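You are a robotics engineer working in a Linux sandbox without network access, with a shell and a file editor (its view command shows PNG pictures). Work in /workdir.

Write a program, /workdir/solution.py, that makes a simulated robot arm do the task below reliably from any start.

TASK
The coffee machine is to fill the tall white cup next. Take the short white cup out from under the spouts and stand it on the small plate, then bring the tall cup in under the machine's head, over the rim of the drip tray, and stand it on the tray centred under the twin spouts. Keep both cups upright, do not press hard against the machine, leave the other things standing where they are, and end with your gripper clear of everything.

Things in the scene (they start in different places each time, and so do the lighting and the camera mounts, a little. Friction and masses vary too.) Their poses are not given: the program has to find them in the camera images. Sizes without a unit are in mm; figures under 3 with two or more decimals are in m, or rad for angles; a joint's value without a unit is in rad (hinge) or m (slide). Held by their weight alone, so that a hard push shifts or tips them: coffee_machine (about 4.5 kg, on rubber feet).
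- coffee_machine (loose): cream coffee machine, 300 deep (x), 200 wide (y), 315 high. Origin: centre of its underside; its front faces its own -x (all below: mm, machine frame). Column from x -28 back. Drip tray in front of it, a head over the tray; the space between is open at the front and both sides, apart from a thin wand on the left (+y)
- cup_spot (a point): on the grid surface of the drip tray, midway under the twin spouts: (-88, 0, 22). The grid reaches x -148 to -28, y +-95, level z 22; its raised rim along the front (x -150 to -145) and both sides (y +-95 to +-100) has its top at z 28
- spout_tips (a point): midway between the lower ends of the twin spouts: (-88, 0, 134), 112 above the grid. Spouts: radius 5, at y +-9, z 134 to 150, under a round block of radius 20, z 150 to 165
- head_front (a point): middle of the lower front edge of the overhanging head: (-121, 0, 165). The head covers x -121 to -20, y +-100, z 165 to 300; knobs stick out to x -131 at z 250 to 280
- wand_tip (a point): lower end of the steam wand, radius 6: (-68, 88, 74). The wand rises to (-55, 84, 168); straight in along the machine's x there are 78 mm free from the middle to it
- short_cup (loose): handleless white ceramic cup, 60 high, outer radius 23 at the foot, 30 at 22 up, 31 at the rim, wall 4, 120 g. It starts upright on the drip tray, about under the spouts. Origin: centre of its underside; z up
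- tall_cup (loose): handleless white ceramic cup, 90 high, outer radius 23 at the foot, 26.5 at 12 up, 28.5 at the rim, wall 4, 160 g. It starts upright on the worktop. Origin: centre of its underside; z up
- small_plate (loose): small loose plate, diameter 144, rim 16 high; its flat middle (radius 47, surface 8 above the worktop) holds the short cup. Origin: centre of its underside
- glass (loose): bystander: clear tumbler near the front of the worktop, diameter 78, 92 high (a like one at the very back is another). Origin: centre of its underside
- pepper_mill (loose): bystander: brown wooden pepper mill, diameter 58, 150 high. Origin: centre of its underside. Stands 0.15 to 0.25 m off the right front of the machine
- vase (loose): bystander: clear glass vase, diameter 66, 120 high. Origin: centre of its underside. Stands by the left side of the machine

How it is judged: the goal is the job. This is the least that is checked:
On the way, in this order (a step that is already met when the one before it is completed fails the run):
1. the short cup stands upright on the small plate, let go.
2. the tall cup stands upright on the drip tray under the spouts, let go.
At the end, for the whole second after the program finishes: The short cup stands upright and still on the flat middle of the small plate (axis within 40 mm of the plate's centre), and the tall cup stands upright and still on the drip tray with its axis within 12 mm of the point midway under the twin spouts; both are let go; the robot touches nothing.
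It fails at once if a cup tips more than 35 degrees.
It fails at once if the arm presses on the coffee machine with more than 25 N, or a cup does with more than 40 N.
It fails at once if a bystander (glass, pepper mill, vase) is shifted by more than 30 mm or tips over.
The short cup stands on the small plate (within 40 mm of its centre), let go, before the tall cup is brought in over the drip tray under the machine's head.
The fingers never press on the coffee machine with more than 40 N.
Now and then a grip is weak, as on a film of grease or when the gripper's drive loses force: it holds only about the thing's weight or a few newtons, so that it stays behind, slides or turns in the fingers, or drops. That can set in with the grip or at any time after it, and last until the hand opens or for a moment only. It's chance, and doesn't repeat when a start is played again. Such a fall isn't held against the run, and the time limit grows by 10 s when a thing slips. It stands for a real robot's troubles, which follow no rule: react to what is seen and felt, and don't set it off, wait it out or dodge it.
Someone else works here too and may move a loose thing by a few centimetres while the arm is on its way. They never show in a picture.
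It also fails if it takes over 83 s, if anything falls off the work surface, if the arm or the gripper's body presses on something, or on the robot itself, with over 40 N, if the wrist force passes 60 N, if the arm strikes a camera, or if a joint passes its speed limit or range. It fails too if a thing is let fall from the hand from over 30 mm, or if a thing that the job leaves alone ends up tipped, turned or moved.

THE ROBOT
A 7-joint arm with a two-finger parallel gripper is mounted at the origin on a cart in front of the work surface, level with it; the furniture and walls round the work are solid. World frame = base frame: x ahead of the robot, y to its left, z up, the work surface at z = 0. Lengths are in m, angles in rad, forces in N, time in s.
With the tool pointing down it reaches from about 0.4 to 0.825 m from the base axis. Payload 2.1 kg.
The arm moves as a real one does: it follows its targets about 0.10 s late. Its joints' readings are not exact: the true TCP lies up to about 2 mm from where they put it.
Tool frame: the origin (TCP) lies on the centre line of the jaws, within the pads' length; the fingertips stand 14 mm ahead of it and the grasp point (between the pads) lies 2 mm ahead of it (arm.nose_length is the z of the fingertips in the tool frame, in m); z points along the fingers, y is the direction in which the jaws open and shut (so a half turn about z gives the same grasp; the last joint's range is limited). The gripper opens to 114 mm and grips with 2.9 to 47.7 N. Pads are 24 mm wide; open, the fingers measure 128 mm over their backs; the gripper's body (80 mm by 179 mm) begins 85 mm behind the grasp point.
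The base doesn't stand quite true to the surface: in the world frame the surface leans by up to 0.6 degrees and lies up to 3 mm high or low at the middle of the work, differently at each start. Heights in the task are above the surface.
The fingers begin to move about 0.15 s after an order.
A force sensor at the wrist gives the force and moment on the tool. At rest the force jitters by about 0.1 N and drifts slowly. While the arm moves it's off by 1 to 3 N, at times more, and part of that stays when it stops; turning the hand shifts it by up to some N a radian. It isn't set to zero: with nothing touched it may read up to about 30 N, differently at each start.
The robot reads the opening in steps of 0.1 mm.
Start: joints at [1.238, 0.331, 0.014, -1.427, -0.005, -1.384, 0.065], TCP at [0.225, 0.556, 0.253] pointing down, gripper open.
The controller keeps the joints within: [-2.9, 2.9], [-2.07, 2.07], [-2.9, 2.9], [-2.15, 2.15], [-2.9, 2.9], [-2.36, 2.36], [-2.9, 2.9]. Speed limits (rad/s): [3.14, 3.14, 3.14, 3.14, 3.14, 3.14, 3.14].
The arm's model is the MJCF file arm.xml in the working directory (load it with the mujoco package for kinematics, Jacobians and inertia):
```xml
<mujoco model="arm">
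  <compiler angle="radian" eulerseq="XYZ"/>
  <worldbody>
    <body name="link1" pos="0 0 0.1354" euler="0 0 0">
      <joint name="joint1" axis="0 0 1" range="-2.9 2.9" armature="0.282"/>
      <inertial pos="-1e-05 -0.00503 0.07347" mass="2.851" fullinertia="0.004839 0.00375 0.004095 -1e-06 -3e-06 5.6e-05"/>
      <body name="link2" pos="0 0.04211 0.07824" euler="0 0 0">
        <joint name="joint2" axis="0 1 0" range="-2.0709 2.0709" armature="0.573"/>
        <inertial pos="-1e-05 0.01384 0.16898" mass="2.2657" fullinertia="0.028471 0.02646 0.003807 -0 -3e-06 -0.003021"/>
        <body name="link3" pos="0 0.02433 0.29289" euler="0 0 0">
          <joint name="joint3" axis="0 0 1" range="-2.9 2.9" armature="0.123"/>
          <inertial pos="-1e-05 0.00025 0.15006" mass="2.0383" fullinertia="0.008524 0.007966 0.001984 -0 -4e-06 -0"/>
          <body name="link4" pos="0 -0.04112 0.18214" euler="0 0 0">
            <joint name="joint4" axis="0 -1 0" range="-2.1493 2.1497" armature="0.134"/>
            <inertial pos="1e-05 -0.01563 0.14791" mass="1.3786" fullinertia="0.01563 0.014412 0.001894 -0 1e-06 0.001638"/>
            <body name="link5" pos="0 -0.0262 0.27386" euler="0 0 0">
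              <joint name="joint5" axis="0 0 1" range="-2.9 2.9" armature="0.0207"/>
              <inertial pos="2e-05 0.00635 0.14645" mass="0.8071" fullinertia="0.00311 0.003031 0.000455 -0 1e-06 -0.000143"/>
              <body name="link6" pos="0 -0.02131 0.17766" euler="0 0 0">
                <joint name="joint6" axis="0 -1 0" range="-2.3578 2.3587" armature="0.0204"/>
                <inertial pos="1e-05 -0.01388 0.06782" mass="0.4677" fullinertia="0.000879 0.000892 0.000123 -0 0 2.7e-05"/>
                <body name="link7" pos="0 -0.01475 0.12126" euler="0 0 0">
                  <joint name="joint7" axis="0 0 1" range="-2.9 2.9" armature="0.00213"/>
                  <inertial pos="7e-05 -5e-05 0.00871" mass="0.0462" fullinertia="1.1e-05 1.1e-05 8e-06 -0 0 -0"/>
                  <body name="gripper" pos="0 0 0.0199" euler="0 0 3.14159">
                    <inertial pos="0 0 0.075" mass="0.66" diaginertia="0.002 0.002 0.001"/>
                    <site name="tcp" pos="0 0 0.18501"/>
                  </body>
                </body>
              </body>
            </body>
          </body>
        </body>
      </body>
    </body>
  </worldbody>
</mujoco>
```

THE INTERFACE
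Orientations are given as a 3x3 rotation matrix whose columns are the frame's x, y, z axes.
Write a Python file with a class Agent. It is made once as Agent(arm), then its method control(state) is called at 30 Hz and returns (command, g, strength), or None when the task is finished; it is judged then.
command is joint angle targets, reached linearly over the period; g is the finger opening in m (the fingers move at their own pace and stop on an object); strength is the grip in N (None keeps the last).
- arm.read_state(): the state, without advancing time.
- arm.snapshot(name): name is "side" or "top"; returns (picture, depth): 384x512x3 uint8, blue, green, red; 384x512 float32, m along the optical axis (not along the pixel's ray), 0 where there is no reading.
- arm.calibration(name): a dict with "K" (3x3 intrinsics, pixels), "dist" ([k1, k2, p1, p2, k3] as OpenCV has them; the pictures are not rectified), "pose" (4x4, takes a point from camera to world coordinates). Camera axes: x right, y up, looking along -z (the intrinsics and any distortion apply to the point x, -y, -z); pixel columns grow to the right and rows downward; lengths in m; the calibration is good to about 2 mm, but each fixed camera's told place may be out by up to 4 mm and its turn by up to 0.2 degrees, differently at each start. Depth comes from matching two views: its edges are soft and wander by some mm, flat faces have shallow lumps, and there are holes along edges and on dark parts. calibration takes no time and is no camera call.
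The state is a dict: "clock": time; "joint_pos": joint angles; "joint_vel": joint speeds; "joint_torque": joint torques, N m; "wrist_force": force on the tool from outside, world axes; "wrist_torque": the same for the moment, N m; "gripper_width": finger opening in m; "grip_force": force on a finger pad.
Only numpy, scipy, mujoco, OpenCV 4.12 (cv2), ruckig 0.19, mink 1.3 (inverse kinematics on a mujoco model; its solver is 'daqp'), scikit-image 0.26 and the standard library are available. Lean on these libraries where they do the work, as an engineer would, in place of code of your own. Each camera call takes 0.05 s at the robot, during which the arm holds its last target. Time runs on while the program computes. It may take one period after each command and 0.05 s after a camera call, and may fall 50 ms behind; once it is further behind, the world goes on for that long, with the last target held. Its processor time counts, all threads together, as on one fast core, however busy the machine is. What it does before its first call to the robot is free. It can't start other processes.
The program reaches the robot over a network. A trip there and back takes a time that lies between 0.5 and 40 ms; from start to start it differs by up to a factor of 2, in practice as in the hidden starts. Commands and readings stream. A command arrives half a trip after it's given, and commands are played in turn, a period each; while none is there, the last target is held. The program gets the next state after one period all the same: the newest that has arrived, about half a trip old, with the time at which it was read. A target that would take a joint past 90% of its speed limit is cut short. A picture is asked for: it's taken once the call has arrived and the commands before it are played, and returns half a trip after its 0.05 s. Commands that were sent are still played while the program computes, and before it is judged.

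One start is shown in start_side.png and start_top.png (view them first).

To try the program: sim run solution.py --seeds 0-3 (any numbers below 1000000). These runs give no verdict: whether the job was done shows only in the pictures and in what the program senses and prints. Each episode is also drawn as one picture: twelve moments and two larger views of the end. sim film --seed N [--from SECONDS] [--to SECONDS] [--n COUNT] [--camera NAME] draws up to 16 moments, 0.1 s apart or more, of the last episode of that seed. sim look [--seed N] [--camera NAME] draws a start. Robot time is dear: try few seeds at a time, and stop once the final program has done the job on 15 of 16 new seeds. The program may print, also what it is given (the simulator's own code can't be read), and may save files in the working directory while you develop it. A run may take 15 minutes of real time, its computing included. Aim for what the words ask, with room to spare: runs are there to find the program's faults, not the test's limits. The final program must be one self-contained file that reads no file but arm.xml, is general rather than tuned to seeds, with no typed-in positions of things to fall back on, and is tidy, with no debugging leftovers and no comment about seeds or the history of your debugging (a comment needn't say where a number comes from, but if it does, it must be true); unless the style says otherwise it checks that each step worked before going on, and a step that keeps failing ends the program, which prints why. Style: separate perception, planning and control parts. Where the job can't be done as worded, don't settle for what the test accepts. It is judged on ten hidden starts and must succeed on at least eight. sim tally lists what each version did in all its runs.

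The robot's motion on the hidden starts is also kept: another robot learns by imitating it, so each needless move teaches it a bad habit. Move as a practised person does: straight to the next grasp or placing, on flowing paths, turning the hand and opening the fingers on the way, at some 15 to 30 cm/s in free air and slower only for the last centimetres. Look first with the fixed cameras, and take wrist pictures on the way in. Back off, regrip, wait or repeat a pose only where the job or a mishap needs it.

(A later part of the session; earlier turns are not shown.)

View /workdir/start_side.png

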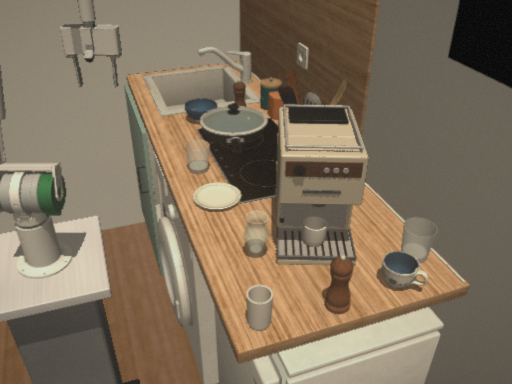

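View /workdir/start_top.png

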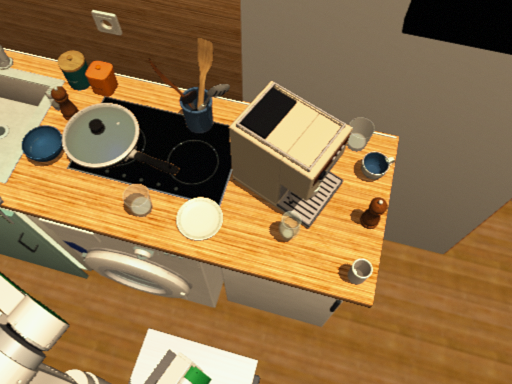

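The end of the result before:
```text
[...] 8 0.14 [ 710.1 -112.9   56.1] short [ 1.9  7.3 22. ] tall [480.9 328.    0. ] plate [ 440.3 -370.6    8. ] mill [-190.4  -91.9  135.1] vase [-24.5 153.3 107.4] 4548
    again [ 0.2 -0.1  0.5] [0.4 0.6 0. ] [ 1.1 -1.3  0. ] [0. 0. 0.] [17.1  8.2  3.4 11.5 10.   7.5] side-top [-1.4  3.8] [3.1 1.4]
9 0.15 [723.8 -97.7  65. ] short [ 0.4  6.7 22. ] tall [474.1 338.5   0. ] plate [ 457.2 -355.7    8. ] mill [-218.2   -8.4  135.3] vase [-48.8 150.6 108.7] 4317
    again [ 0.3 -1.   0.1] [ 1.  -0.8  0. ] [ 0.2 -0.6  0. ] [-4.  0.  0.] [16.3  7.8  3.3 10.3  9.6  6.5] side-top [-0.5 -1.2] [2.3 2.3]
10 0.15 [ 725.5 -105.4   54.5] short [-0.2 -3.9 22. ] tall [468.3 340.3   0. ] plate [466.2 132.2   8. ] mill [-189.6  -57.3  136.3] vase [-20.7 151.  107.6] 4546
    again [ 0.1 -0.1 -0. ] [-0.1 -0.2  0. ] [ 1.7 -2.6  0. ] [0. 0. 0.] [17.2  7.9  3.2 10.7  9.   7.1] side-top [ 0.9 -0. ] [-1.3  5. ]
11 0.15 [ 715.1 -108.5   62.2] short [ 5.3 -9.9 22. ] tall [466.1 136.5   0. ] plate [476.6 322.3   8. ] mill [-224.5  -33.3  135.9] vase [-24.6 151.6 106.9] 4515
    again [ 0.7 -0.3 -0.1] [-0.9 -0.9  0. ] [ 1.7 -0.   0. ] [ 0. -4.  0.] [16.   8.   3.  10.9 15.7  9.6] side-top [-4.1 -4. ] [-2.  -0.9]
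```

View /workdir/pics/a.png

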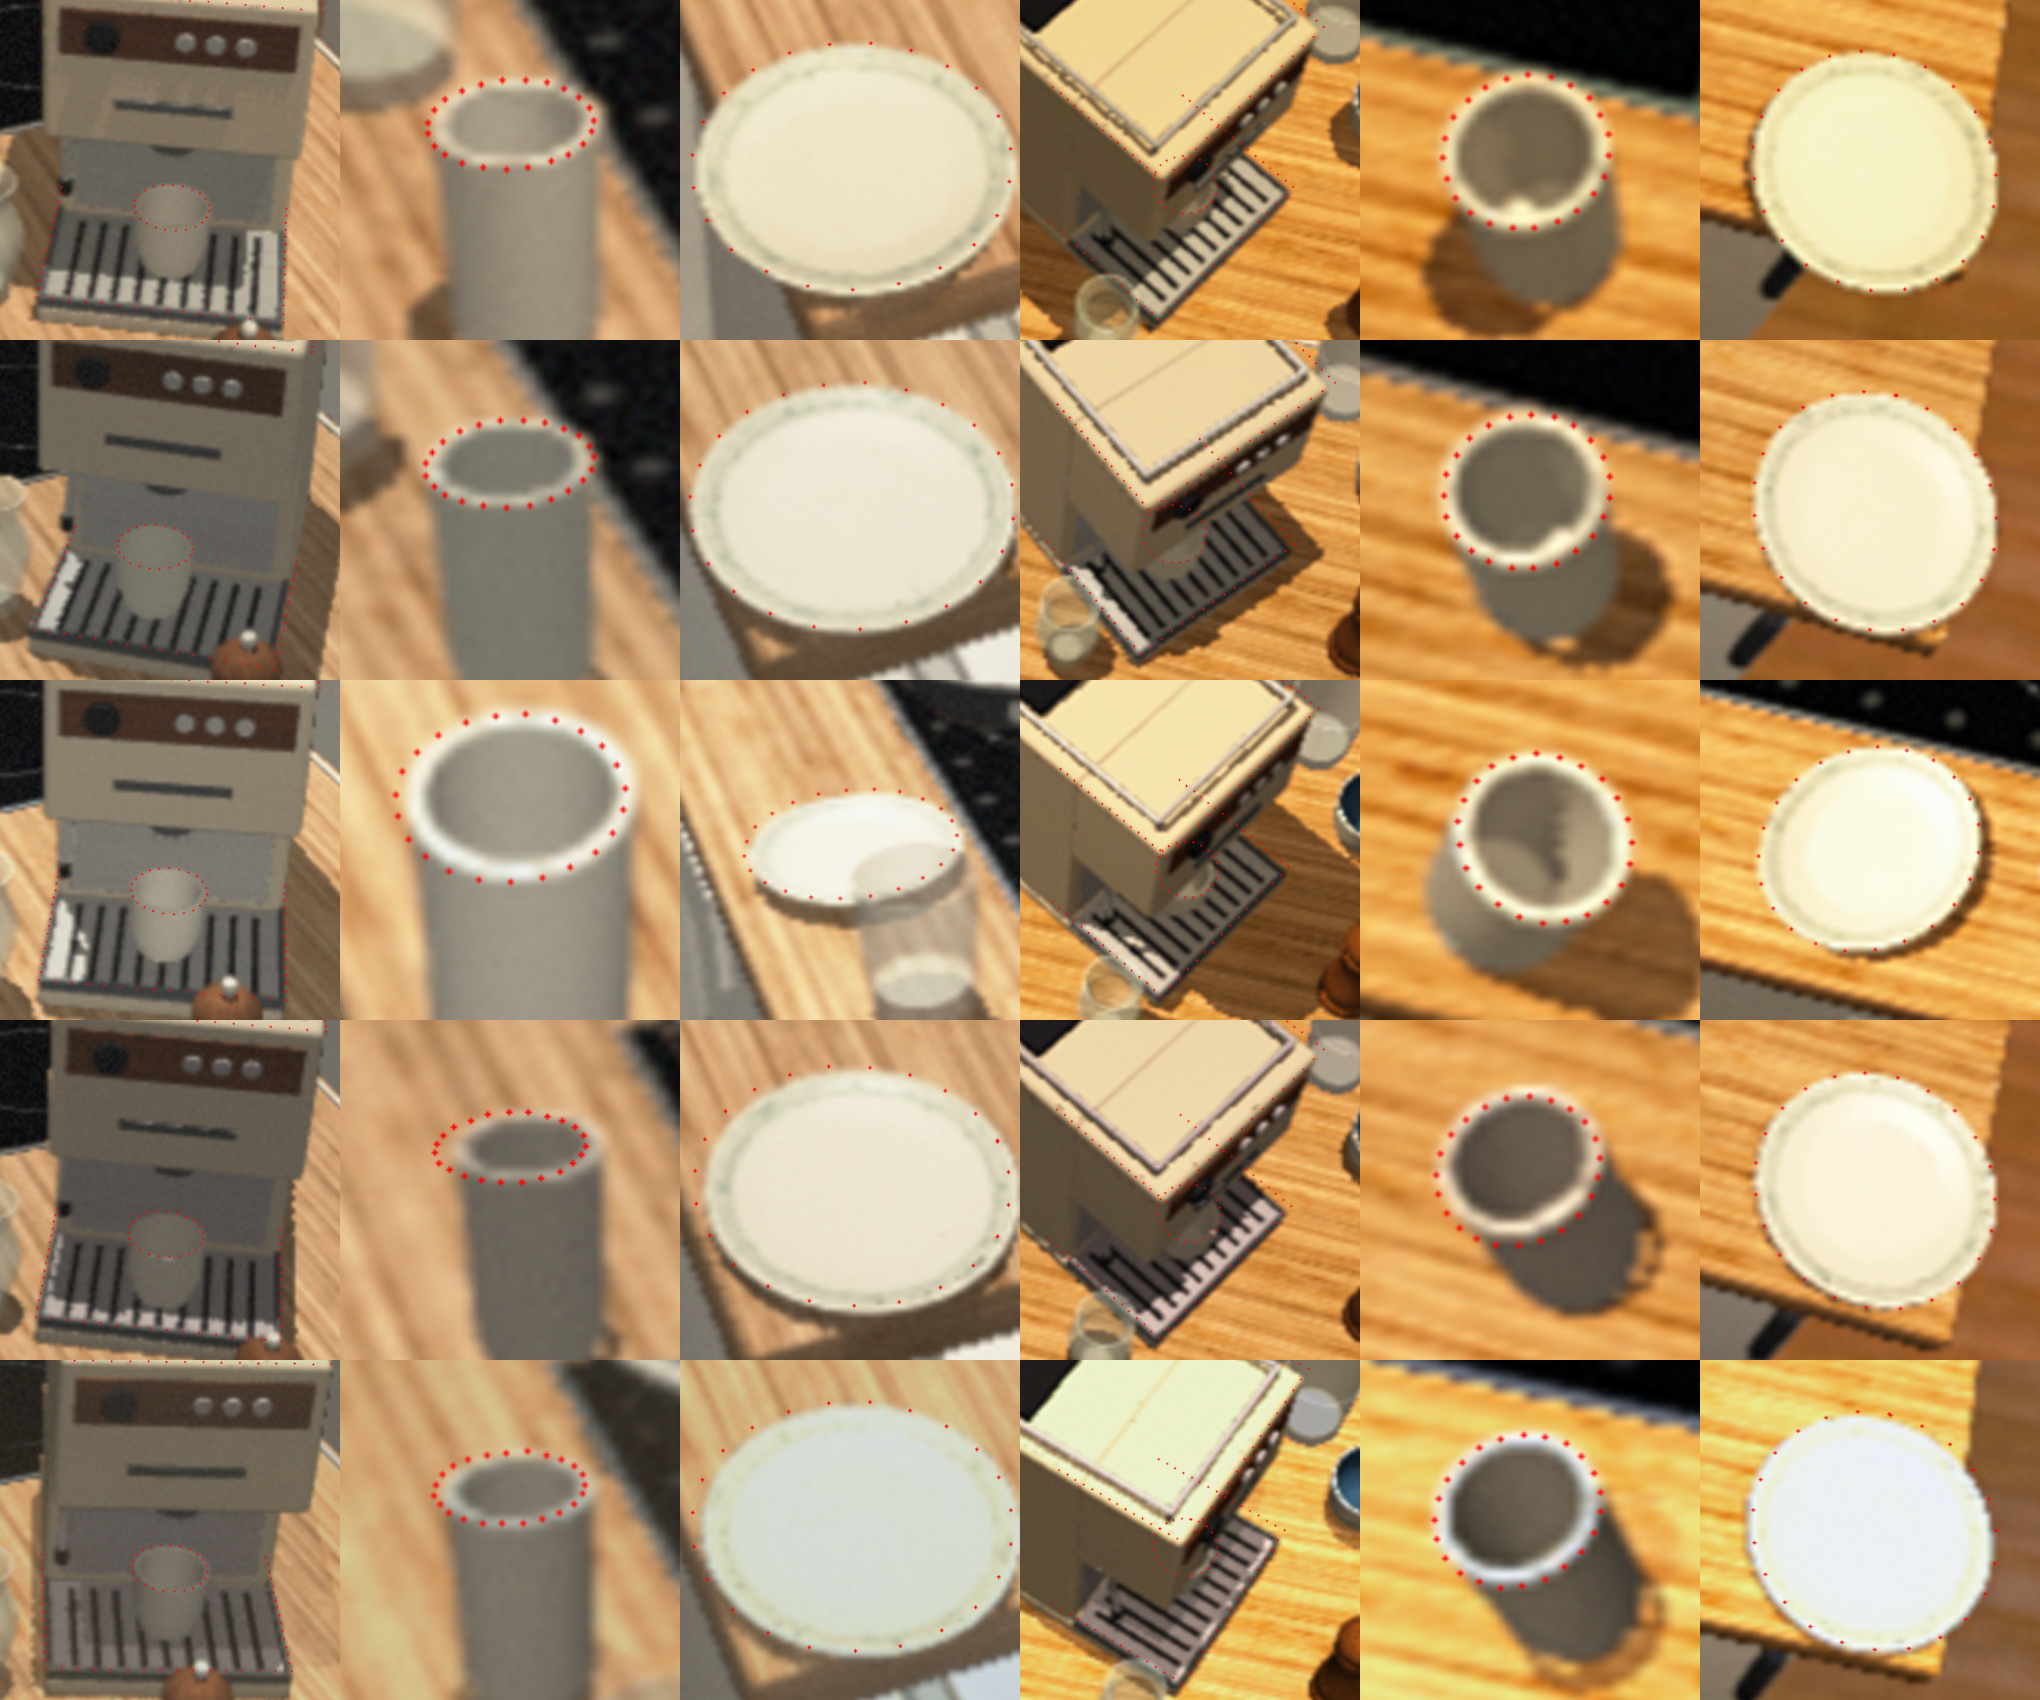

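```bash
cd /workdir; cat > src/c_plan.py <<'E'
# =========================================================================== planning

ROOM, TIGHT = 35 * MM, 12 * MM      # clearance aimed for, and clearance that is strongly avoided
WRIST_REACH = (0.485, 0.87)         # comfortable distances from the shoulder to the wrist
POSE_SCALE = np.array([1, 1, 1, 0.2, 0.2])      # metres that a unit of each coordinate counts for
OPEN = 100 * MM                     # finger opening round a cup
HOVER = 12 * MM                     # height of a cup as it travels over the tray
OVERSHOOT = 9 * MM                  # how far below the expected height a cup is lowered to feel for it
CRUISE, NEAR_SPEED, LOOK_SPEED, TOUCH_SPEED = 0.30, 0.10, 0.04, 0.02
ACCELERATION, JOINT_SPEED = 0.6, 1.6


@dataclass
class Hand:
    """The finger opening and, when a cup is held, its foot as (ahead, left, up) of the grasp point."""
    opening: float = OPEN
    cup: Cup = None
    foot: np.ndarray = None

    @classmethod
    def holding(cls, cup):
        return cls(2 * cup.radius(cup.grip_height), cup, np.array([0, 0, -cup.grip_height]))

    def foot_at(self, pose):
        return pose[:3] + yaw_matrix(pose[3]) @ self.foot

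    def pose_for(self, foot, heading, pitch):
        return np.r_[foot - yaw_matrix(heading) @ self.foot, heading, pitch]

    def spheres_at(self, poses):
        """Centres (pose, sphere, xyz) and radii of spheres that fill the hand and outline its cup."""
        spheres = hand_spheres(self.opening)
        offsets, radii = spheres[:, :3] @ hand_axes(poses).transpose(0, 2, 1), spheres[:, 3]
        if self.cup is not None:
            level = hand_axes(poses * [1, 1, 1, 1, 0])[..., ::-1] * [1, -1, 1]
            outline = (self.cup.outline() + self.foot) @ level.transpose(0, 2, 1)
            offsets, radii = np.hstack([offsets, outline]), np.r_[radii, np.zeros(outline.shape[1])]
        return poses[:, None, :3] + offsets, radii


class Path:
    """A timed movement: one hand pose for each control period, and the period at which to look."""

    def __init__(self, poses, look=None):
        self.poses, self.look = poses, look

    def shift_end(self, index, shift):
        """Bend what is left after `index`, so that the end moves by `shift`."""
        travel = arc_lengths(self.poses[index:])
        share = np.clip(travel / (0.5 * travel[-1] + 1e-9), 0, 1)
        self.poses[index:] += (share ** 2 * (3 - 2 * share))[:, None] * shift


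def arc_lengths(poses):
    return np.r_[0, np.cumsum(np.linalg.norm(np.diff(poses, axis=0) * POSE_SCALE, axis=1))]


def resample(at, knots, values):
    return np.column_stack([np.interp(at, knots, column) for column in values.T])


def spline_basis(points, samples):
    """The matrix that takes the control points of a clamped B-spline to samples along it."""
    degree = min(3, points - 1)
    knots = np.r_[[0] * degree, np.linspace(0, 1, points - degree + 1), [1] * degree]
    return BSpline(knots, np.eye(points), degree)(np.linspace(0, 1, samples))


def timed(poses, limit):
    """Poses at every control period along a curve, under a speed limit at each of its points."""
    travel = arc_lengths(poses)
    steps = np.diff(travel) + 1e-9
    tangents = np.diff(poses, axis=0) * POSE_SCALE / steps[:, None]
    bends = np.linalg.norm(np.diff(tangents, axis=0), axis=1) / steps[1:]
    speed = np.minimum(limit, np.r_[0, np.sqrt(ACCELERATION / (bends + 1e-6)), 0])
    for i in range(1, len(speed)):
        speed[i] = min(speed[i], np.sqrt(speed[i - 1] ** 2 + 2 * ACCELERATION * steps[i - 1]))
    for i in range(len(speed) - 2, -1, -1):
        speed[i] = min(speed[i], np.sqrt(speed[i + 1] ** 2 + 2 * ACCELERATION * steps[i]))
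    times = np.r_[0, np.cumsum(2 * steps / (speed[1:] + speed[:-1]))]
    progress = np.interp(np.arange(-DT, times[-1] + 3 * DT, DT), times, travel)
    progress = ndimage.convolve1d(progress, np.array([1, 2, 3, 2, 1]) / 9, mode="nearest")
    return resample(progress, travel, poses), progress


class Planner:
    """Chooses grasps and finds short, smooth paths that keep clear of everything in the scene."""

    def __init__(self, robot, scene):
        self.robot, self.scene = robot, scene

    # ---- clearance

    def gaps(self, centres, radii, hand):
        """For each kind of obstacle: indices of the spheres near it, their gaps and the ways out."""
        scene = self.scene
        near = np.flatnonzero(scene.machine.covers(centres, radii + ROOM))
        distance, away = scene.machine.distance(centres[near])
        yield near, distance - radii[near], away
        near = np.flatnonzero(centres[:, 2] - radii < 0.3)
        distance, index = scene.clutter_tree.query(centres[near], distance_upper_bound=ROOM + 0.02)
        near, distance, index = (values[np.isfinite(distance)] for values in (near, distance, index))
        yield near, distance - radii[near], (centres[near] - scene.clutter[index]) / (distance[:, None] + 1e-9)
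        near = np.flatnonzero(centres[:, 2] - radii < ROOM)
        yield near, centres[near, 2] - radii[near], np.tile([0.0, 0, 1], (len(near), 1))
        standing = [(foot, cup.radii[-1], cup.height) for cup, foot in scene.cups.items() if cup is not hand.cup]
        for foot, radius, height in standing + [(scene.plate, PLATE_RADIUS, PLATE_RIM - PLATE_FLOOR)]:
            local = centres - foot
            outward = np.hypot(local[:, 0], local[:, 1]) + 1e-9
            near = np.flatnonzero((outward - radii < radius + ROOM) & (local[:, 2] - radii < height + ROOM))
            local, outward = local[near], outward[near]
            side, top = outward - radius, local[:, 2] - height
            away = np.c_[local[:, :2] * (np.maximum(side, 0) / outward)[:, None], np.maximum(top, 1e-6)]
            length = np.linalg.norm(away, axis=1)
            yield near, length + np.minimum(np.maximum(side, top), 0) - radii[near], away / length[:, None]

    def strain(self, poses, hand):
        """For each pose: how cramped it is, the gradient of that in (x, y, z, heading), the least gap."""
        centres, radii = hand.spheres_at(poses)
        count = len(radii)
        centres, radii = centres.reshape(-1, 3), np.tile(radii, len(poses))
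        terms, least = [], np.full(len(poses), ROOM)
        for near, gap, away in self.gaps(centres, radii, hand):
            np.minimum.at(least, near // count, gap)
            excess = np.maximum(ROOM - gap, 0) + 4 * np.maximum(TIGHT - gap, 0)
            terms.append((near // count, centres[near], excess, -away * np.where(gap < TIGHT, 5, 1)[:, None]))
        every = np.arange(len(poses))
        wrists = poses[:, :3] - WRIST_BEHIND * hand_axes(poses)[..., 2]
        reach = np.linalg.norm(wrists - self.robot.shoulder, axis=1)
        excess = 4 * (reach - np.clip(reach, *WRIST_REACH))
        terms.append((every, wrists, excess, 4 * (wrists - self.robot.shoulder) / reach[:, None]))
        if hand.cup is not None:
            overhang, outward = self.overhang(poses)
            terms.append((every, poses[:, :3], 2 * np.maximum(overhang + 0.03, 0), 2 * outward))
        total, gradient = np.full(len(poses), 1e-12), np.zeros((len(poses), 4))
        for index, points, excess, slope in terms:
            lever = points - poses[index, :3]
            turning = lever[:, 0] * slope[:, 1] - lever[:, 1] * slope[:, 0]
            np.add.at(total, index, excess ** 2)
            np.add.at(gradient, index, excess[:, None] * np.c_[slope, turning])
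        total = np.sqrt(total)
        return total, gradient / total[:, None], least

    def overhang(self, poses):
        """How far each pose is beyond the worktop's edge, and the outward direction there."""
        corners = self.scene.worktop
        normals = (np.roll(corners, -1, 0) - corners)[:, ::-1] * [1, -1]
        normals /= np.linalg.norm(normals, axis=1, keepdims=True)
        beyond = poses[:, :2] @ normals.T - (corners * normals).sum(1)
        return beyond.max(1), np.c_[normals[beyond.argmax(1)], np.zeros(len(poses))]

    # ---- the first and last centimetres

    def legs(self, pose, hand):
        """Candidate ways out from a pose at a cup, as control points; a way in is one reversed."""
        share = np.array([0.25, 0.5, 0.75, 1.0])
        if not self.scene.machine.covers(pose[:3], 0.02):
            shapes = ([(0.015, 0, 0.04, 1), (0, 0, 0.06, 1)] if hand.cup else
                      [(0.06, 0, 0.04, 1), (0.045, 0, 0.06, 1), (0.02, 0, 0.08, 1)])
        elif hand.cup:
            shapes = [(0.08, left, rise, power) for left in (-0.04, 0, 0.025, 0.05)
                      for rise, power in ((0.04, 3), (0.06, 3), (0.06, 1.5))]
        else:
            shapes = [(0.075, left, rise, power) for left in (-0.03, 0, 0.02, 0.04)
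                      for rise, power in ((0.05, 1), (0.07, 1.5), (0.085, 1))]
        lift, bend = (HOVER, 1) if hand.cup else (0, 2)
        offsets = np.array([np.c_[-back * share, left * share ** bend, lift + rise * share ** power]
                            for back, left, rise, power in shapes])
        legs = np.tile(pose, (len(shapes), len(share), 1))
        legs[..., :3] += offsets @ yaw_matrix(pose[3]).T
        return legs

    def leg_costs(self, poses, hand):
        """For each pose at a cup, the cost of its best way out, and that way."""
        legs = np.array([self.legs(pose, hand) for pose in poses])
        costs = (self.strain(legs.reshape(-1, 5), hand)[0] ** 2).reshape(legs.shape[:3]).sum(2)
        costs += 1e-5 * np.arange(costs.shape[1])
        return costs.min(1), legs[np.arange(len(poses)), costs.argmin(1)]

    def way_out(self, pose, hand):
        leg = self.leg_costs([pose], hand)[1][0]
        lifts = [0, 0.4 * HOVER, HOVER] if hand.cup else [0]
        return np.vstack([pose + np.outer(lifts, np.eye(5)[2]), leg])

    def best_pose(self, foot, holding, pitches, heading_hint):
        """The hand pose at a cup's place that has most room, with and without the cup in hand."""
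        machine = self.scene.machine
        turns = (-7, 0, 7) if machine.covers(foot, 0.02) else range(-48, 73, 12)
        poses = np.array([holding.pose_for(foot, machine.yaw + np.radians(turn), pitch)
                          for turn in turns for pitch in pitches])
        costs = 3 * self.strain(poses, Hand())[0] ** 2 + 0.004 * (poses[:, 3] - heading_hint) ** 2
        poses, costs = poses[np.argsort(costs)[:6]], np.sort(costs)[:6]
        costs += self.leg_costs(poses, Hand())[0] + self.leg_costs(poses, holding)[0]
        return poses[costs.argmin()]

    def grasp(self, cup, destination, heading_hint):
        """The grasp pose. Its pitch is kept to the end, so it has to suit the machine."""
        foot, holding, machine = self.scene.cups[cup], Hand.holding(cup), self.scene.machine
        pitches = np.radians((40, 44, 48) if cup is SHORT else (36, 39, 42))
        if machine.covers(destination) and not machine.covers(foot):
            pitches = self.best_pose(destination, holding, pitches, machine.yaw)[4:]
        return self.best_pose(foot, holding, pitches, heading_hint)

    # ---- whole movements

    def connect(self, head, tail, hand):
        """Control points from the end of `head` to the start of `tail`, pulled taut round obstacles."""
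        start, end = head[-1], tail[0]
        span = np.linalg.norm((end - start) * POSE_SCALE) + 0.02
        count = int(np.clip(span / 0.09, 1, 7))
        share = np.linspace(0, 1, count + 2)[1:-1]
        lead = min(len(head), 2)
        points = np.vstack([head, start + share[:, None] * (end - start), tail])
        free = slice(len(head), len(head) + count)
        basis = spline_basis(len(points), 4 * len(points))
        basis = basis[basis[:, free].sum(1) > 0.05]
        unit = np.eye(len(points))[free.start - lead:free.stop + 2]
        elastic = np.vstack([np.diff(unit[lead - 1:-1], axis=0), 0.8 * np.diff(unit, 2, axis=0)])
        elastic *= np.sqrt((count + 1) / span)
        weight = np.sqrt(1200 * span / len(basis))
        cache = {}

        def residuals(values):
            points[free, :4] = values.reshape(-1, 4)
            strain, cache["slope"], _ = self.strain(basis @ points, hand)
            return np.r_[(elastic @ points[:, :4] * POSE_SCALE[:4]).ravel(), weight * strain]

        def jacobian(_):
            slopes = weight * basis[:, free, None] * cache["slope"][:, None]
            return np.vstack([np.kron(elastic[:, free], np.diag(POSE_SCALE[:4])), slopes.reshape(len(basis), -1)])

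        line, arch = points[free, :4].copy(), np.sin(np.pi * share) ** 0.5 * min(1, span / 0.35)
        for height in (0.21, 0.42):
            guess = line.copy()
            guess[:, 2] += arch * np.maximum(height - line[:, 2], 0)
            guess[:, 0] -= arch * np.maximum(line[:, 0] - self.scene.worktop[:, 0].min() - 0.03, 0) * (span > 0.3)
            guess = guess.ravel()
            change = least_squares(lambda x: residuals(guess + x), 0 * guess, jacobian, ftol=3e-3, max_nfev=30,
                                   x_scale=np.tile(0.05 / POSE_SCALE[:4], count)).x
            points[free, :4] = (guess + change).reshape(-1, 4)
            yield points.copy()

    def joint_path(self, poses, q):
        """Joint angles along poses, or None if the arm cannot follow them."""
        path = []
        for pose in poses:
            q = self.robot.solve(pose, q)
            path.append(q)
            if np.linalg.norm((self.robot.pose(q) - pose) * POSE_SCALE) > 4 * MM:
                return None
        return np.array(path)

    def in_sight(self, target, q, pose, hand):
        """Whether one of the cameras would see most of the target's points past robot and machine."""
        spheres = self.robot.spheres(q, hand.opening)
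        if hand.cup:
            spheres = np.vstack([spheres, np.r_[hand.foot_at(pose) + [0, 0, hand.cup.height / 2], 0.035]])
        for camera in self.scene.cameras.values():
            rays = camera.centre - target
            rays /= np.linalg.norm(rays, axis=1, keepdims=True)
            offsets = spheres[None, :, :3] - target[:, None]
            along = np.maximum((offsets * rays[:, None]).sum(2), 0)
            hidden = ((offsets ** 2).sum(2) - along ** 2 < (spheres[:, 3] + 0.018) ** 2).any(1)
            probes = target[:, None] + rays[:, None] * np.linspace(0.03, 0.33, 11)[:, None]
            depth = self.scene.machine.distance(probes.reshape(-1, 3), Machine.FACES)[0]
            hidden |= (depth < 0).reshape(len(target), -1).any(1)
            if hidden.mean() < 0.2:
                return True
        return False

    def path(self, q, head, tail, hand, lowering=False, watch=None, watch_from=0.09):
        """The movement out along `head` and in along `tail`, with a look at the points `watch`.

        The look comes as late as those points can be seen, but `watch_from` before the end.
        """
        if lowering:
            tail = np.vstack([tail, tail[-1] - OVERSHOOT * np.eye(5)[2]])
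        for points in self.connect(head, tail, hand):
            poses = spline_basis(len(points), 400) @ points
            length = arc_lengths(poses)[-1]
            travel = np.linspace(0, length, int(length / (2 * MM)) + 3)
            poses = resample(travel, arc_lengths(poses), poses)
            coarse = np.unique(np.r_[np.arange(0, len(poses), 10), len(poses) - 1])
            gaps = self.strain(poses[coarse], hand)[2]
            between = (travel[coarse] > 0.04) & (travel[coarse] < length - 0.04)
            joints = self.joint_path(poses[coarse], q) if np.all(gaps[between] > 2 * MM) else None
            if joints is not None:
                break
        else:
            raise StepFailed("no free path was found")
        turning = np.abs(np.gradient(joints, travel[coarse], axis=0)).max(1)
        limit = np.minimum(np.interp(gaps, (TIGHT, 2 * TIGHT), (NEAR_SPEED, CRUISE)), JOINT_SPEED / turning)
        limit = np.interp(travel, travel[coarse], limit)
        limit = np.minimum(limit, np.interp(length - travel, (0.03, 0.12), (NEAR_SPEED, CRUISE)))
        if lowering:
            limit[length - travel < OVERSHOOT + 7 * MM] = TOUCH_SPEED
        look = None
        if watch is not None:
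            look = next((travel[i] for i, angles in zip(coarse[::-1], joints[::-1]) if length - travel[i] > watch_from
                         and self.in_sight(watch, angles, poses[i], hand)), None)
        if look is not None:
            limit[np.abs(travel - look) < 3 * MM] = LOOK_SPEED
        poses, progress = timed(poses, limit)
        return Path(poses, None if look is None else int(np.searchsorted(progress, look)))

    def short_path(self, points, speed, lowering=False):
        """A movement along given control points, with no search."""
        poses = spline_basis(len(points), 60) @ np.asarray(points)
        limit = np.full(len(poses), speed)
        if lowering:
            limit[poses[:, 2] < poses[-1, 2] + OVERSHOOT + 7 * MM] = TOUCH_SPEED
        return Path(timed(poses, limit)[0])


E
cat > dev/t_plan.py <<'E'
import sys,time,os;sys.path.insert(0,'/workdir/dev');os.chdir('/workdir')
from common import load
exec(open('src/a_model.py').read()+open('src/b_perc.py').read()+open('src/c_plan.py').read())
np.set_printoptions(precision=2,suppress=True,linewidth=200)
rob=Robot();tiles=[]
for i in range(12):
    d=load(i);sc=Scene({n:d[n+'_cal'] for n in('side','top')});q=d['state']['joint_pos'];sp=rob.spheres(q,.114)
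    rob.surface=sc.survey({n:d[n][0] for n in('side','top')},sp);pl=Planner(rob,sc);M=sc.machine
    T=np.zeros((480,660,3),np.uint8);S=np.zeros((200,660,3),np.uint8);px=lambda p:(int((.62-p[1])*600),int((.95-p[0])*600));pz=lambda p:(int((.62-p[1])*600),int(195-p[2]*600))
    for p in sc.clutter: cv2.circle(T,px(p),1,(int(p[2]*1500),)*3);
    for p in sc.clutter[sc.clutter[:,0]<.65]:cv2.circle(S,pz(p),1,(90,90,90))
    cv2.polylines(T,[np.array([px(p) for p in sc.worktop])],True,(80,80,0))
    cv2.polylines(T,[np.array([px(M.origin+M.axes@[a,b,0]) for a,b in((-.121,.1),(.15,.1),(.15,-.1),(-.121,-.1))])],True,(200,200,200))
    head=rob.pose(q)[None];cols=iter([(0,255,0),(0,0,255),(255,200,0),(255,0,255)]);print('seed',i)
    def go(name,head,tail,hand,t0,**k):
        global q
        t1=time.process_time();P=pl.path(q,head,tail,hand,**k);t2=time.process_time();J=[]
        for p in P.poses: q=rob.solve(p,q);J.append(q)
        J=np.array(J);g=pl.strain(P.poses,hand)[2];s=arc_lengths(P.poses);mid=(s>.03)&(s<s[-1]-.03)
        c,r=hand.spheres_at(P.poses);r=np.tile(r,len(c));c=c.reshape(-1,3);G=[round(x[1].min()*1e3) if len(x[1]) else 99 for x in pl.gaps(c,r,hand)]
        e=np.degrees(tail[-1,3:]-[M.yaw,0])
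        print('  %-6s cpu %.2f+%.2f T %.1f len %.2f gap %.0f mach/clut %s zmax %.2f look@%s hd/pitch %s qv %.1f q4 %.2f q5 %.1f..%.1f q6 %.1f..%.1f q7 %.1f..%.1f'%(name,t1-t0,t2-t1,len(J)*DT,s[-1],g[mid].min()*1e3,G[:2],P.poses[:,2].max(),None if P.look is None else round(s[-1]-s[P.look],2),e.round(),abs(np.diff(J,axis=0)).max()*30,J[:,3].min(),J[:,4].min(),J[:,4].max(),J[:,5].min(),J[:,5].max(),J[:,6].min(),J[:,6].max()))
        col=next(cols)
        for k,p in enumerate(P.poses):
            cv2.circle(T,px(p),1,col);cv2.circle(S,pz(p),1,col)
            if k%12==0: cv2.line(T,px(p),px(p[:3]-.04*hand_axes(p)[:,2]),col)
    for cup,dest in((SHORT,sc.plate),(TALL,M.cup_spot)):
        t=time.process_time();g=pl.grasp(cup,dest,M.yaw)
        go('reach',head,pl.way_out(g,Hand())[::-1],Hand(),t,watch=sc.cups[cup]+cup.outline()[8:])
        t=time.process_time();h=Hand.holding(cup);p=pl.best_pose(dest,h,g[4:],g[3])
        a=np.arange(12)*np.pi/6
        go('carry',pl.way_out(g,h),pl.way_out(p,h)[::-1],h,t,lowering=True,watch=sc.plate+np.c_[.07*np.cos(a),.07*np.sin(a),0*a+.008] if cup is SHORT else None)
        sc.cups[cup]=dest;head=pl.way_out(p,Hand())
    tiles.append(np.vstack([T,S]))
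cv2.imwrite('pics/a.png',np.vstack([np.hstack([tiles[k] for k in r]) for r in((0,2,4),(6,7,11))]))
E
OMP_NUM_THREADS=1 python dev/t_plan.py
```

```text
seed 0
  reach  cpu 0.06+0.05 T 5.1 len 1.07 gap 18 mach/clut [21, 99] zmax 0.26 look@0.23 hd/pitch [ 0. 40.] qv 1.2 q4 -2.01 q5 0.0..0.9 q6 -1.4..-1.1 q7 -2.1..0.1
  carry  cpu 0.01+0.02 T 3.7 len 0.41 gap 14 mach/clut [0, 99] zmax 0.13 look@0.19 hd/pitch [ 0. 40.] qv 0.4 q4 -1.56 q5 0.7..0.9 q6 -1.5..-1.2 q7 -2.4..-2.1
  reach  cpu 0.06+0.02 T 3.8 len 0.65 gap 20 mach/clut [21, 24] zmax 0.14 look@0.1 hd/pitch [24. 36.] qv 0.6 q4 -1.98 q5 0.7..1.0 q6 -1.6..-1.2 q7 -2.4..-2.4
  carry  cpu 0.03+0.04 T 4.5 len 0.63 gap 7 mach/clut [-9, 26] zmax 0.20 look@None hd/pitch [ 7. 36.] qv 0.6 q4 -1.98 q5 0.8..1.0 q6 -1.5..-1.2 q7 -2.4..-2.2
seed 1
  reach  cpu 0.09+0.07 T 5.0 len 1.04 gap 19 mach/clut [12, 29] zmax 0.25 look@0.21 hd/pitch [ 7. 40.] qv 1.2 q4 -2.03 q5 -0.0..1.0 q6 -1.4..-1.1 q7 -2.1..0.1
  carry  cpu 0.02+0.04 T 3.8 len 0.41 gap 16 mach/clut [0, 30] zmax 0.13 look@0.17 hd/pitch [12. 40.] qv 0.4 q4 -1.59 q5 0.7..1.0 q6 -1.6..-1.2 q7 -2.4..-2.1
  reach  cpu 0.09+0.04 T 3.9 len 0.66 gap 17 mach/clut [15, 29] zmax 0.13 look@0.14 hd/pitch [36. 36.] qv 0.7 q4 -1.95 q5 0.7..1.0 q6 -1.7..-1.2 q7 -2.4..-2.4
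  carry  cpu 0.03+0.04 T 4.3 len 0.60 gap 7 mach/clut [-9, 22] zmax 0.17 look@None hd/pitch [ 7. 36.] qv 0.6 q4 -1.96 q5 0.9..1.0 q6 -1.4..-1.2 q7 -2.4..-2.1
seed 2
  reach  cpu 0.10+0.06 T 5.0 len 1.07 gap 14 mach/clut [20, 25] zmax 0.25 look@0.21 hd/pitch [ 7. 40.] qv 1.2 q4 -2.03 q5 -0.0..0.9 q6 -1.5..-1.1 q7 -2.1..0.1
  carry  cpu 0.02+0.04 T 5.1 len 0.84 gap 16 mach/clut [0, 20] zmax 0.18 look@0.1 hd/pitch [36. 40.] qv 0.6 q4 -1.98 q5 0.8..1.1 q6 -1.5..-1.0 q7 -2.3..-2.1
  reach  cpu 0.06+0.04 T 4.7 len 0.87 gap 18 mach/clut [99, 19] zmax 0.15 look@0.23 hd/pitch [ 0. 36.] qv 0.7 q4 -1.98 q5 0.7..1.1 q6 -1.6..-1.0 q7 -2.4..-2.2
  carry  cpu 0.03+0.02 T 3.6 len 0.41 gap 7 mach/clut [-9, 23] zmax 0.15 look@None hd/pitch [ 7. 36.] qv 0.5 q4 -1.50 q5 0.8..0.9 q6 -1.6..-1.4 q7 -2.4..-2.1
seed 3
  reach  cpu 0.06+0.04 T 5.1 len 1.08 gap 19 mach/clut [21, 35] zmax 0.26 look@0.22 hd/pitch [ 7. 40.] qv 1.3 q4 -2.05 q5 -0.0..0.9 q6 -1.5..-1.1 q7 -2.2..0.1
  carry  cpu 0.01+0.02 T 3.6 len 0.38 gap 15 mach/clut [0, 36] zmax 0.13 look@0.16 hd/pitch [12. 40.] qv 0.3 q4 -1.41 q5 0.6..0.9 q6 -1.7..-1.4 q7 -2.5..-2.2
  reach  cpu 0.06+0.05 T 4.5 len 0.86 gap 20 mach/clut [33, 25] zmax 0.15 look@0.17 hd/pitch [36. 36.] qv 0.7 q4 -1.98 q5 0.6..1.2 q6 -1.8..-1.1 q7 -2.5..-2.3
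  carry  cpu 0.06+0.07 T 5.2 len 0.86 gap 7 mach/clut [-9, 26] zmax 0.21 look@None hd/pitch [ 7. 36.] qv 0.7 q4 -2.00 q5 0.8..1.2 q6 -1.6..-1.1 q7 -2.4..-2.2
seed 4
  reach  cpu 0.11+0.09 T 5.4 len 1.14 gap 15 mach/clut [20, 23] zmax 0.26 look@0.26 hd/pitch [ 0. 40.] qv 1.2 q4 -2.02 q5 -0.0..0.9 q6 -1.6..-1.1 q7 -2.1..0.1
  carry  cpu 0.02+0.04 T 4.0 len 0.47 gap 14 mach/clut [0, 21] zmax 0.16 look@0.17 hd/pitch [ 0. 40.] qv 0.6 q4 -1.34 q5 0.7..0.9 q6 -1.7..-1.4 q7 -2.4..-2.0
  reach  cpu 0.10+0.05 T 4.6 len 0.88 gap 20 mach/clut [55, 22] zmax 0.16 look@0.1 hd/pitch [24. 36.] qv 0.6 q4 -1.97 q5 0.6..1.2 q6 -1.7..-1.0 q7 -2.4..-2.2
  carry  cpu 0.05+0.11 T 5.8 len 0.96 gap 3 mach/clut [-9, 22] zmax 0.21 look@None hd/pitch [ 7. 36.] qv 0.7 q4 -1.98 q5 0.8..1.2 q6 -1.7..-1.0 q7 -2.3..-2.1
seed 5
  reach  cpu 0.09+0.08 T 5.1 len 1.07 gap 19 mach/clut [22, 24] zmax 0.26 look@0.19 hd/pitch [ 0. 44.] qv 1.1 q4 -2.02 q5 -0.0..0.9 q6 -1.4..-1.1 q7 -2.1..0.1
  carry  cpu 0.02+0.03 T 3.7 len 0.39 gap 14 mach/clut [0, 24] zmax 0.13 look@0.15 hd/pitch [ 0. 44.] qv 0.4 q4 -1.62 q5 0.7..0.9 q6 -1.5..-1.2 q7 -2.4..-2.1
  reach  cpu 0.06+0.04 T 4.5 len 0.86 gap 20 mach/clut [30, 5] zmax 0.15 look@0.12 hd/pitch [36. 36.] qv 0.6 q4 -1.98 q5 0.7..1.2 q6 -1.5..-1.0 q7 -2.4..-2.3
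  carry  cpu 0.05+0.07 T 5.1 len 0.84 gap 7 mach/clut [-9, 5] zmax 0.20 look@None hd/pitch [ 7. 36.] qv 0.7 q4 -1.98 q5 0.9..1.2 q6 -1.5..-1.0 q7 -2.3..-2.2
seed 6
  reach  cpu 0.10+0.07 T 5.0 len 1.08 gap 14 mach/clut [19, 15] zmax 0.25 look@0.2 hd/pitch [ 0. 44.] qv 1.2 q4 -2.02 q5 -0.0..0.8 q6 -1.5..-1.1 q7 -2.1..0.1
  carry  cpu 0.03+0.08 T 5.2 len 0.85 gap 14 mach/clut [0, 12] zmax 0.19 look@0.09 hd/pitch [24. 44.] qv 0.6 q4 -1.98 q5 0.7..1.1 q6 -1.5..-0.9 q7 -2.2..-2.0
  reach  cpu 0.10+0.06 T 4.7 len 0.90 gap 18 mach/clut [99, 14] zmax 0.16 look@0.24 hd/pitch [ 0. 39.] qv 0.7 q4 -1.96 q5 0.6..1.1 q6 -1.7..-0.9 q7 -2.4..-2.0
  carry  cpu 0.06+0.03 T 3.6 len 0.43 gap 7 mach/clut [-9, 21] zmax 0.15 look@None hd/pitch [ 0. 39.] qv 0.4 q4 -1.35 q5 0.7..0.9 q6 -1.7..-1.4 q7 -2.4..-2.1
seed 7
  reach  cpu 0.11+0.08 T 5.0 len 1.05 gap 18 mach/clut [21, 28] zmax 0.26 look@0.19 hd/pitch [ 0. 44.] qv 1.2 q4 -2.04 q5 -0.0..0.9 q6 -1.4..-1.1 q7 -2.1..0.1
  carry  cpu 0.03+0.06 T 4.5 len 0.64 gap 16 mach/clut [0, 23] zmax 0.18 look@0.1 hd/pitch [36. 44.] qv 0.6 q4 -2.00 q5 0.8..0.9 q6 -1.3..-1.1 q7 -2.4..-2.1
  reach  cpu 0.10+0.02 T 2.6 len 0.30 gap 14 mach/clut [14, 29] zmax 0.12 look@0.18 hd/pitch [48. 36.] qv 0.4 q4 -1.96 q5 0.9..1.1 q6 -1.2..-1.1 q7 -2.4..-2.2
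  carry  cpu 0.06+0.06 T 5.0 len 0.83 gap 7 mach/clut [-9, 24] zmax 0.20 look@None hd/pitch [ 7. 36.] qv 0.7 q4 -1.99 q5 0.9..1.1 q6 -1.5..-1.1 q7 -2.4..-2.2
seed 8
  reach  cpu 0.09+0.09 T 5.1 len 1.07 gap 19 mach/clut [16, 38] zmax 0.26 look@0.21 hd/pitch [ 7. 40.] qv 1.2 q4 -2.02 q5 -0.0..0.9 q6 -1.4..-1.1 q7 -2.2..0.1
  carry  cpu 0.02+0.03 T 3.7 len 0.39 gap 14 mach/clut [0, 39] zmax 0.13 look@0.19 hd/pitch [12. 40.] qv 0.3 q4 -1.50 q5 0.7..0.9 q6 -1.6..-1.3 q7 -2.4..-2.1
  reach  cpu 0.10+0.06 T 4.5 len 0.85 gap 20 mach/clut [37, 25] zmax 0.15 look@0.13 hd/pitch [36. 36.] qv 0.6 q4 -1.98 q5 0.6..1.2 q6 -1.7..-1.0 q7 -2.4..-2.3
  carry  cpu 0.05+0.08 T 5.1 len 0.84 gap 7 mach/clut [-9, 26] zmax 0.21 look@None hd/pitch [ 7. 36.] qv 0.6 q4 -1.98 q5 0.9..1.2 q6 -1.5..-1.0 q7 -2.3..-2.1
seed 9
  reach  cpu 0.10+0.08 T 5.1 len 1.09 gap 19 mach/clut [17, 28] zmax 0.25 look@0.23 hd/pitch [ 7. 40.] qv 1.2 q4 -2.02 q5 -0.0..0.9 q6 -1.6..-1.1 q7 -2.1..0.1
  carry  cpu 0.02+0.03 T 3.6 len 0.39 gap 13 mach/clut [0, 23] zmax 0.13 look@0.15 hd/pitch [12. 40.] qv 0.4 q4 -1.32 q5 0.6..0.9 q6 -1.7..-1.4 q7 -2.5..-2.1
  reach  cpu 0.09+0.06 T 4.5 len 0.85 gap 20 mach/clut [37, 26] zmax 0.15 look@0.17 hd/pitch [36. 36.] qv 0.6 q4 -1.88 q5 0.6..1.1 q6 -1.8..-1.1 q7 -2.5..-2.3
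  carry  cpu 0.05+0.09 T 5.2 len 0.87 gap 7 mach/clut [-9, 23] zmax 0.21 look@None hd/pitch [ 7. 36.] qv 0.6 q4 -1.95 q5 0.8..1.1 q6 -1.6..-1.1 q7 -2.3..-2.1
seed 10
  reach  cpu 0.07+0.05 T 5.0 len 1.06 gap 16 mach/clut [23, 28] zmax 0.25 look@0.2 hd/pitch [ 7. 40.] qv 1.2 q4 -2.01 q5 0.0..0.9 q6 -1.4..-1.1 q7 -2.1..0.1
  carry  cpu 0.03+0.06 T 4.6 len 0.63 gap 16 mach/clut [0, 23] zmax 0.17 look@0.25 hd/pitch [36. 40.] qv 0.6 q4 -1.98 q5 0.8..1.0 q6 -1.4..-1.2 q7 -2.4..-2.1
  reach  cpu 0.11+0.03 T 2.8 len 0.35 gap 20 mach/clut [32, 32] zmax 0.11 look@0.17 hd/pitch [48. 36.] qv 0.5 q4 -1.98 q5 0.9..1.1 q6 -1.3..-1.1 q7 -2.4..-2.3
  carry  cpu 0.06+0.06 T 5.1 len 0.84 gap 7 mach/clut [-9, 26] zmax 0.20 look@None hd/pitch [ 7. 36.] qv 0.6 q4 -1.98 q5 0.9..1.1 q6 -1.5..-1.1 q7 -2.3..-2.1
seed 11
  reach  cpu 0.10+0.05 T 5.1 len 1.09 gap 18 mach/clut [21, 38] zmax 0.26 look@0.23 hd/pitch [ 0. 40.] qv 1.2 q4 -2.03 q5 -0.0..0.9 q6 -1.4..-1.1 q7 -2.1..0.1
  carry  cpu 0.02+0.06 T 5.6 len 0.92 gap 14 mach/clut [0, 19] zmax 0.18 look@0.11 hd/pitch [36. 40.] qv 0.7 q4 -1.99 q5 0.8..1.1 q6 -1.5..-1.0 q7 -2.3..-2.0
  reach  cpu 0.09+0.02 T 2.8 len 0.33 gap 14 mach/clut [14, 22] zmax 0.14 look@0.11 hd/pitch [36. 36.] qv 0.6 q4 -1.90 q5 0.9..1.1 q6 -1.4..-1.0 q7 -2.5..-2.2
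  carry  cpu 0.06+0.05 T 4.5 len 0.67 gap 7 mach/clut [-9, 24] zmax 0.20 look@None hd/pitch [ 7. 36.] qv 0.6 q4 -1.90 q5 0.8..0.9 q6 -1.6..-1.3 q7 -2.5..-2.2
```

View /workdir/pics/a.png

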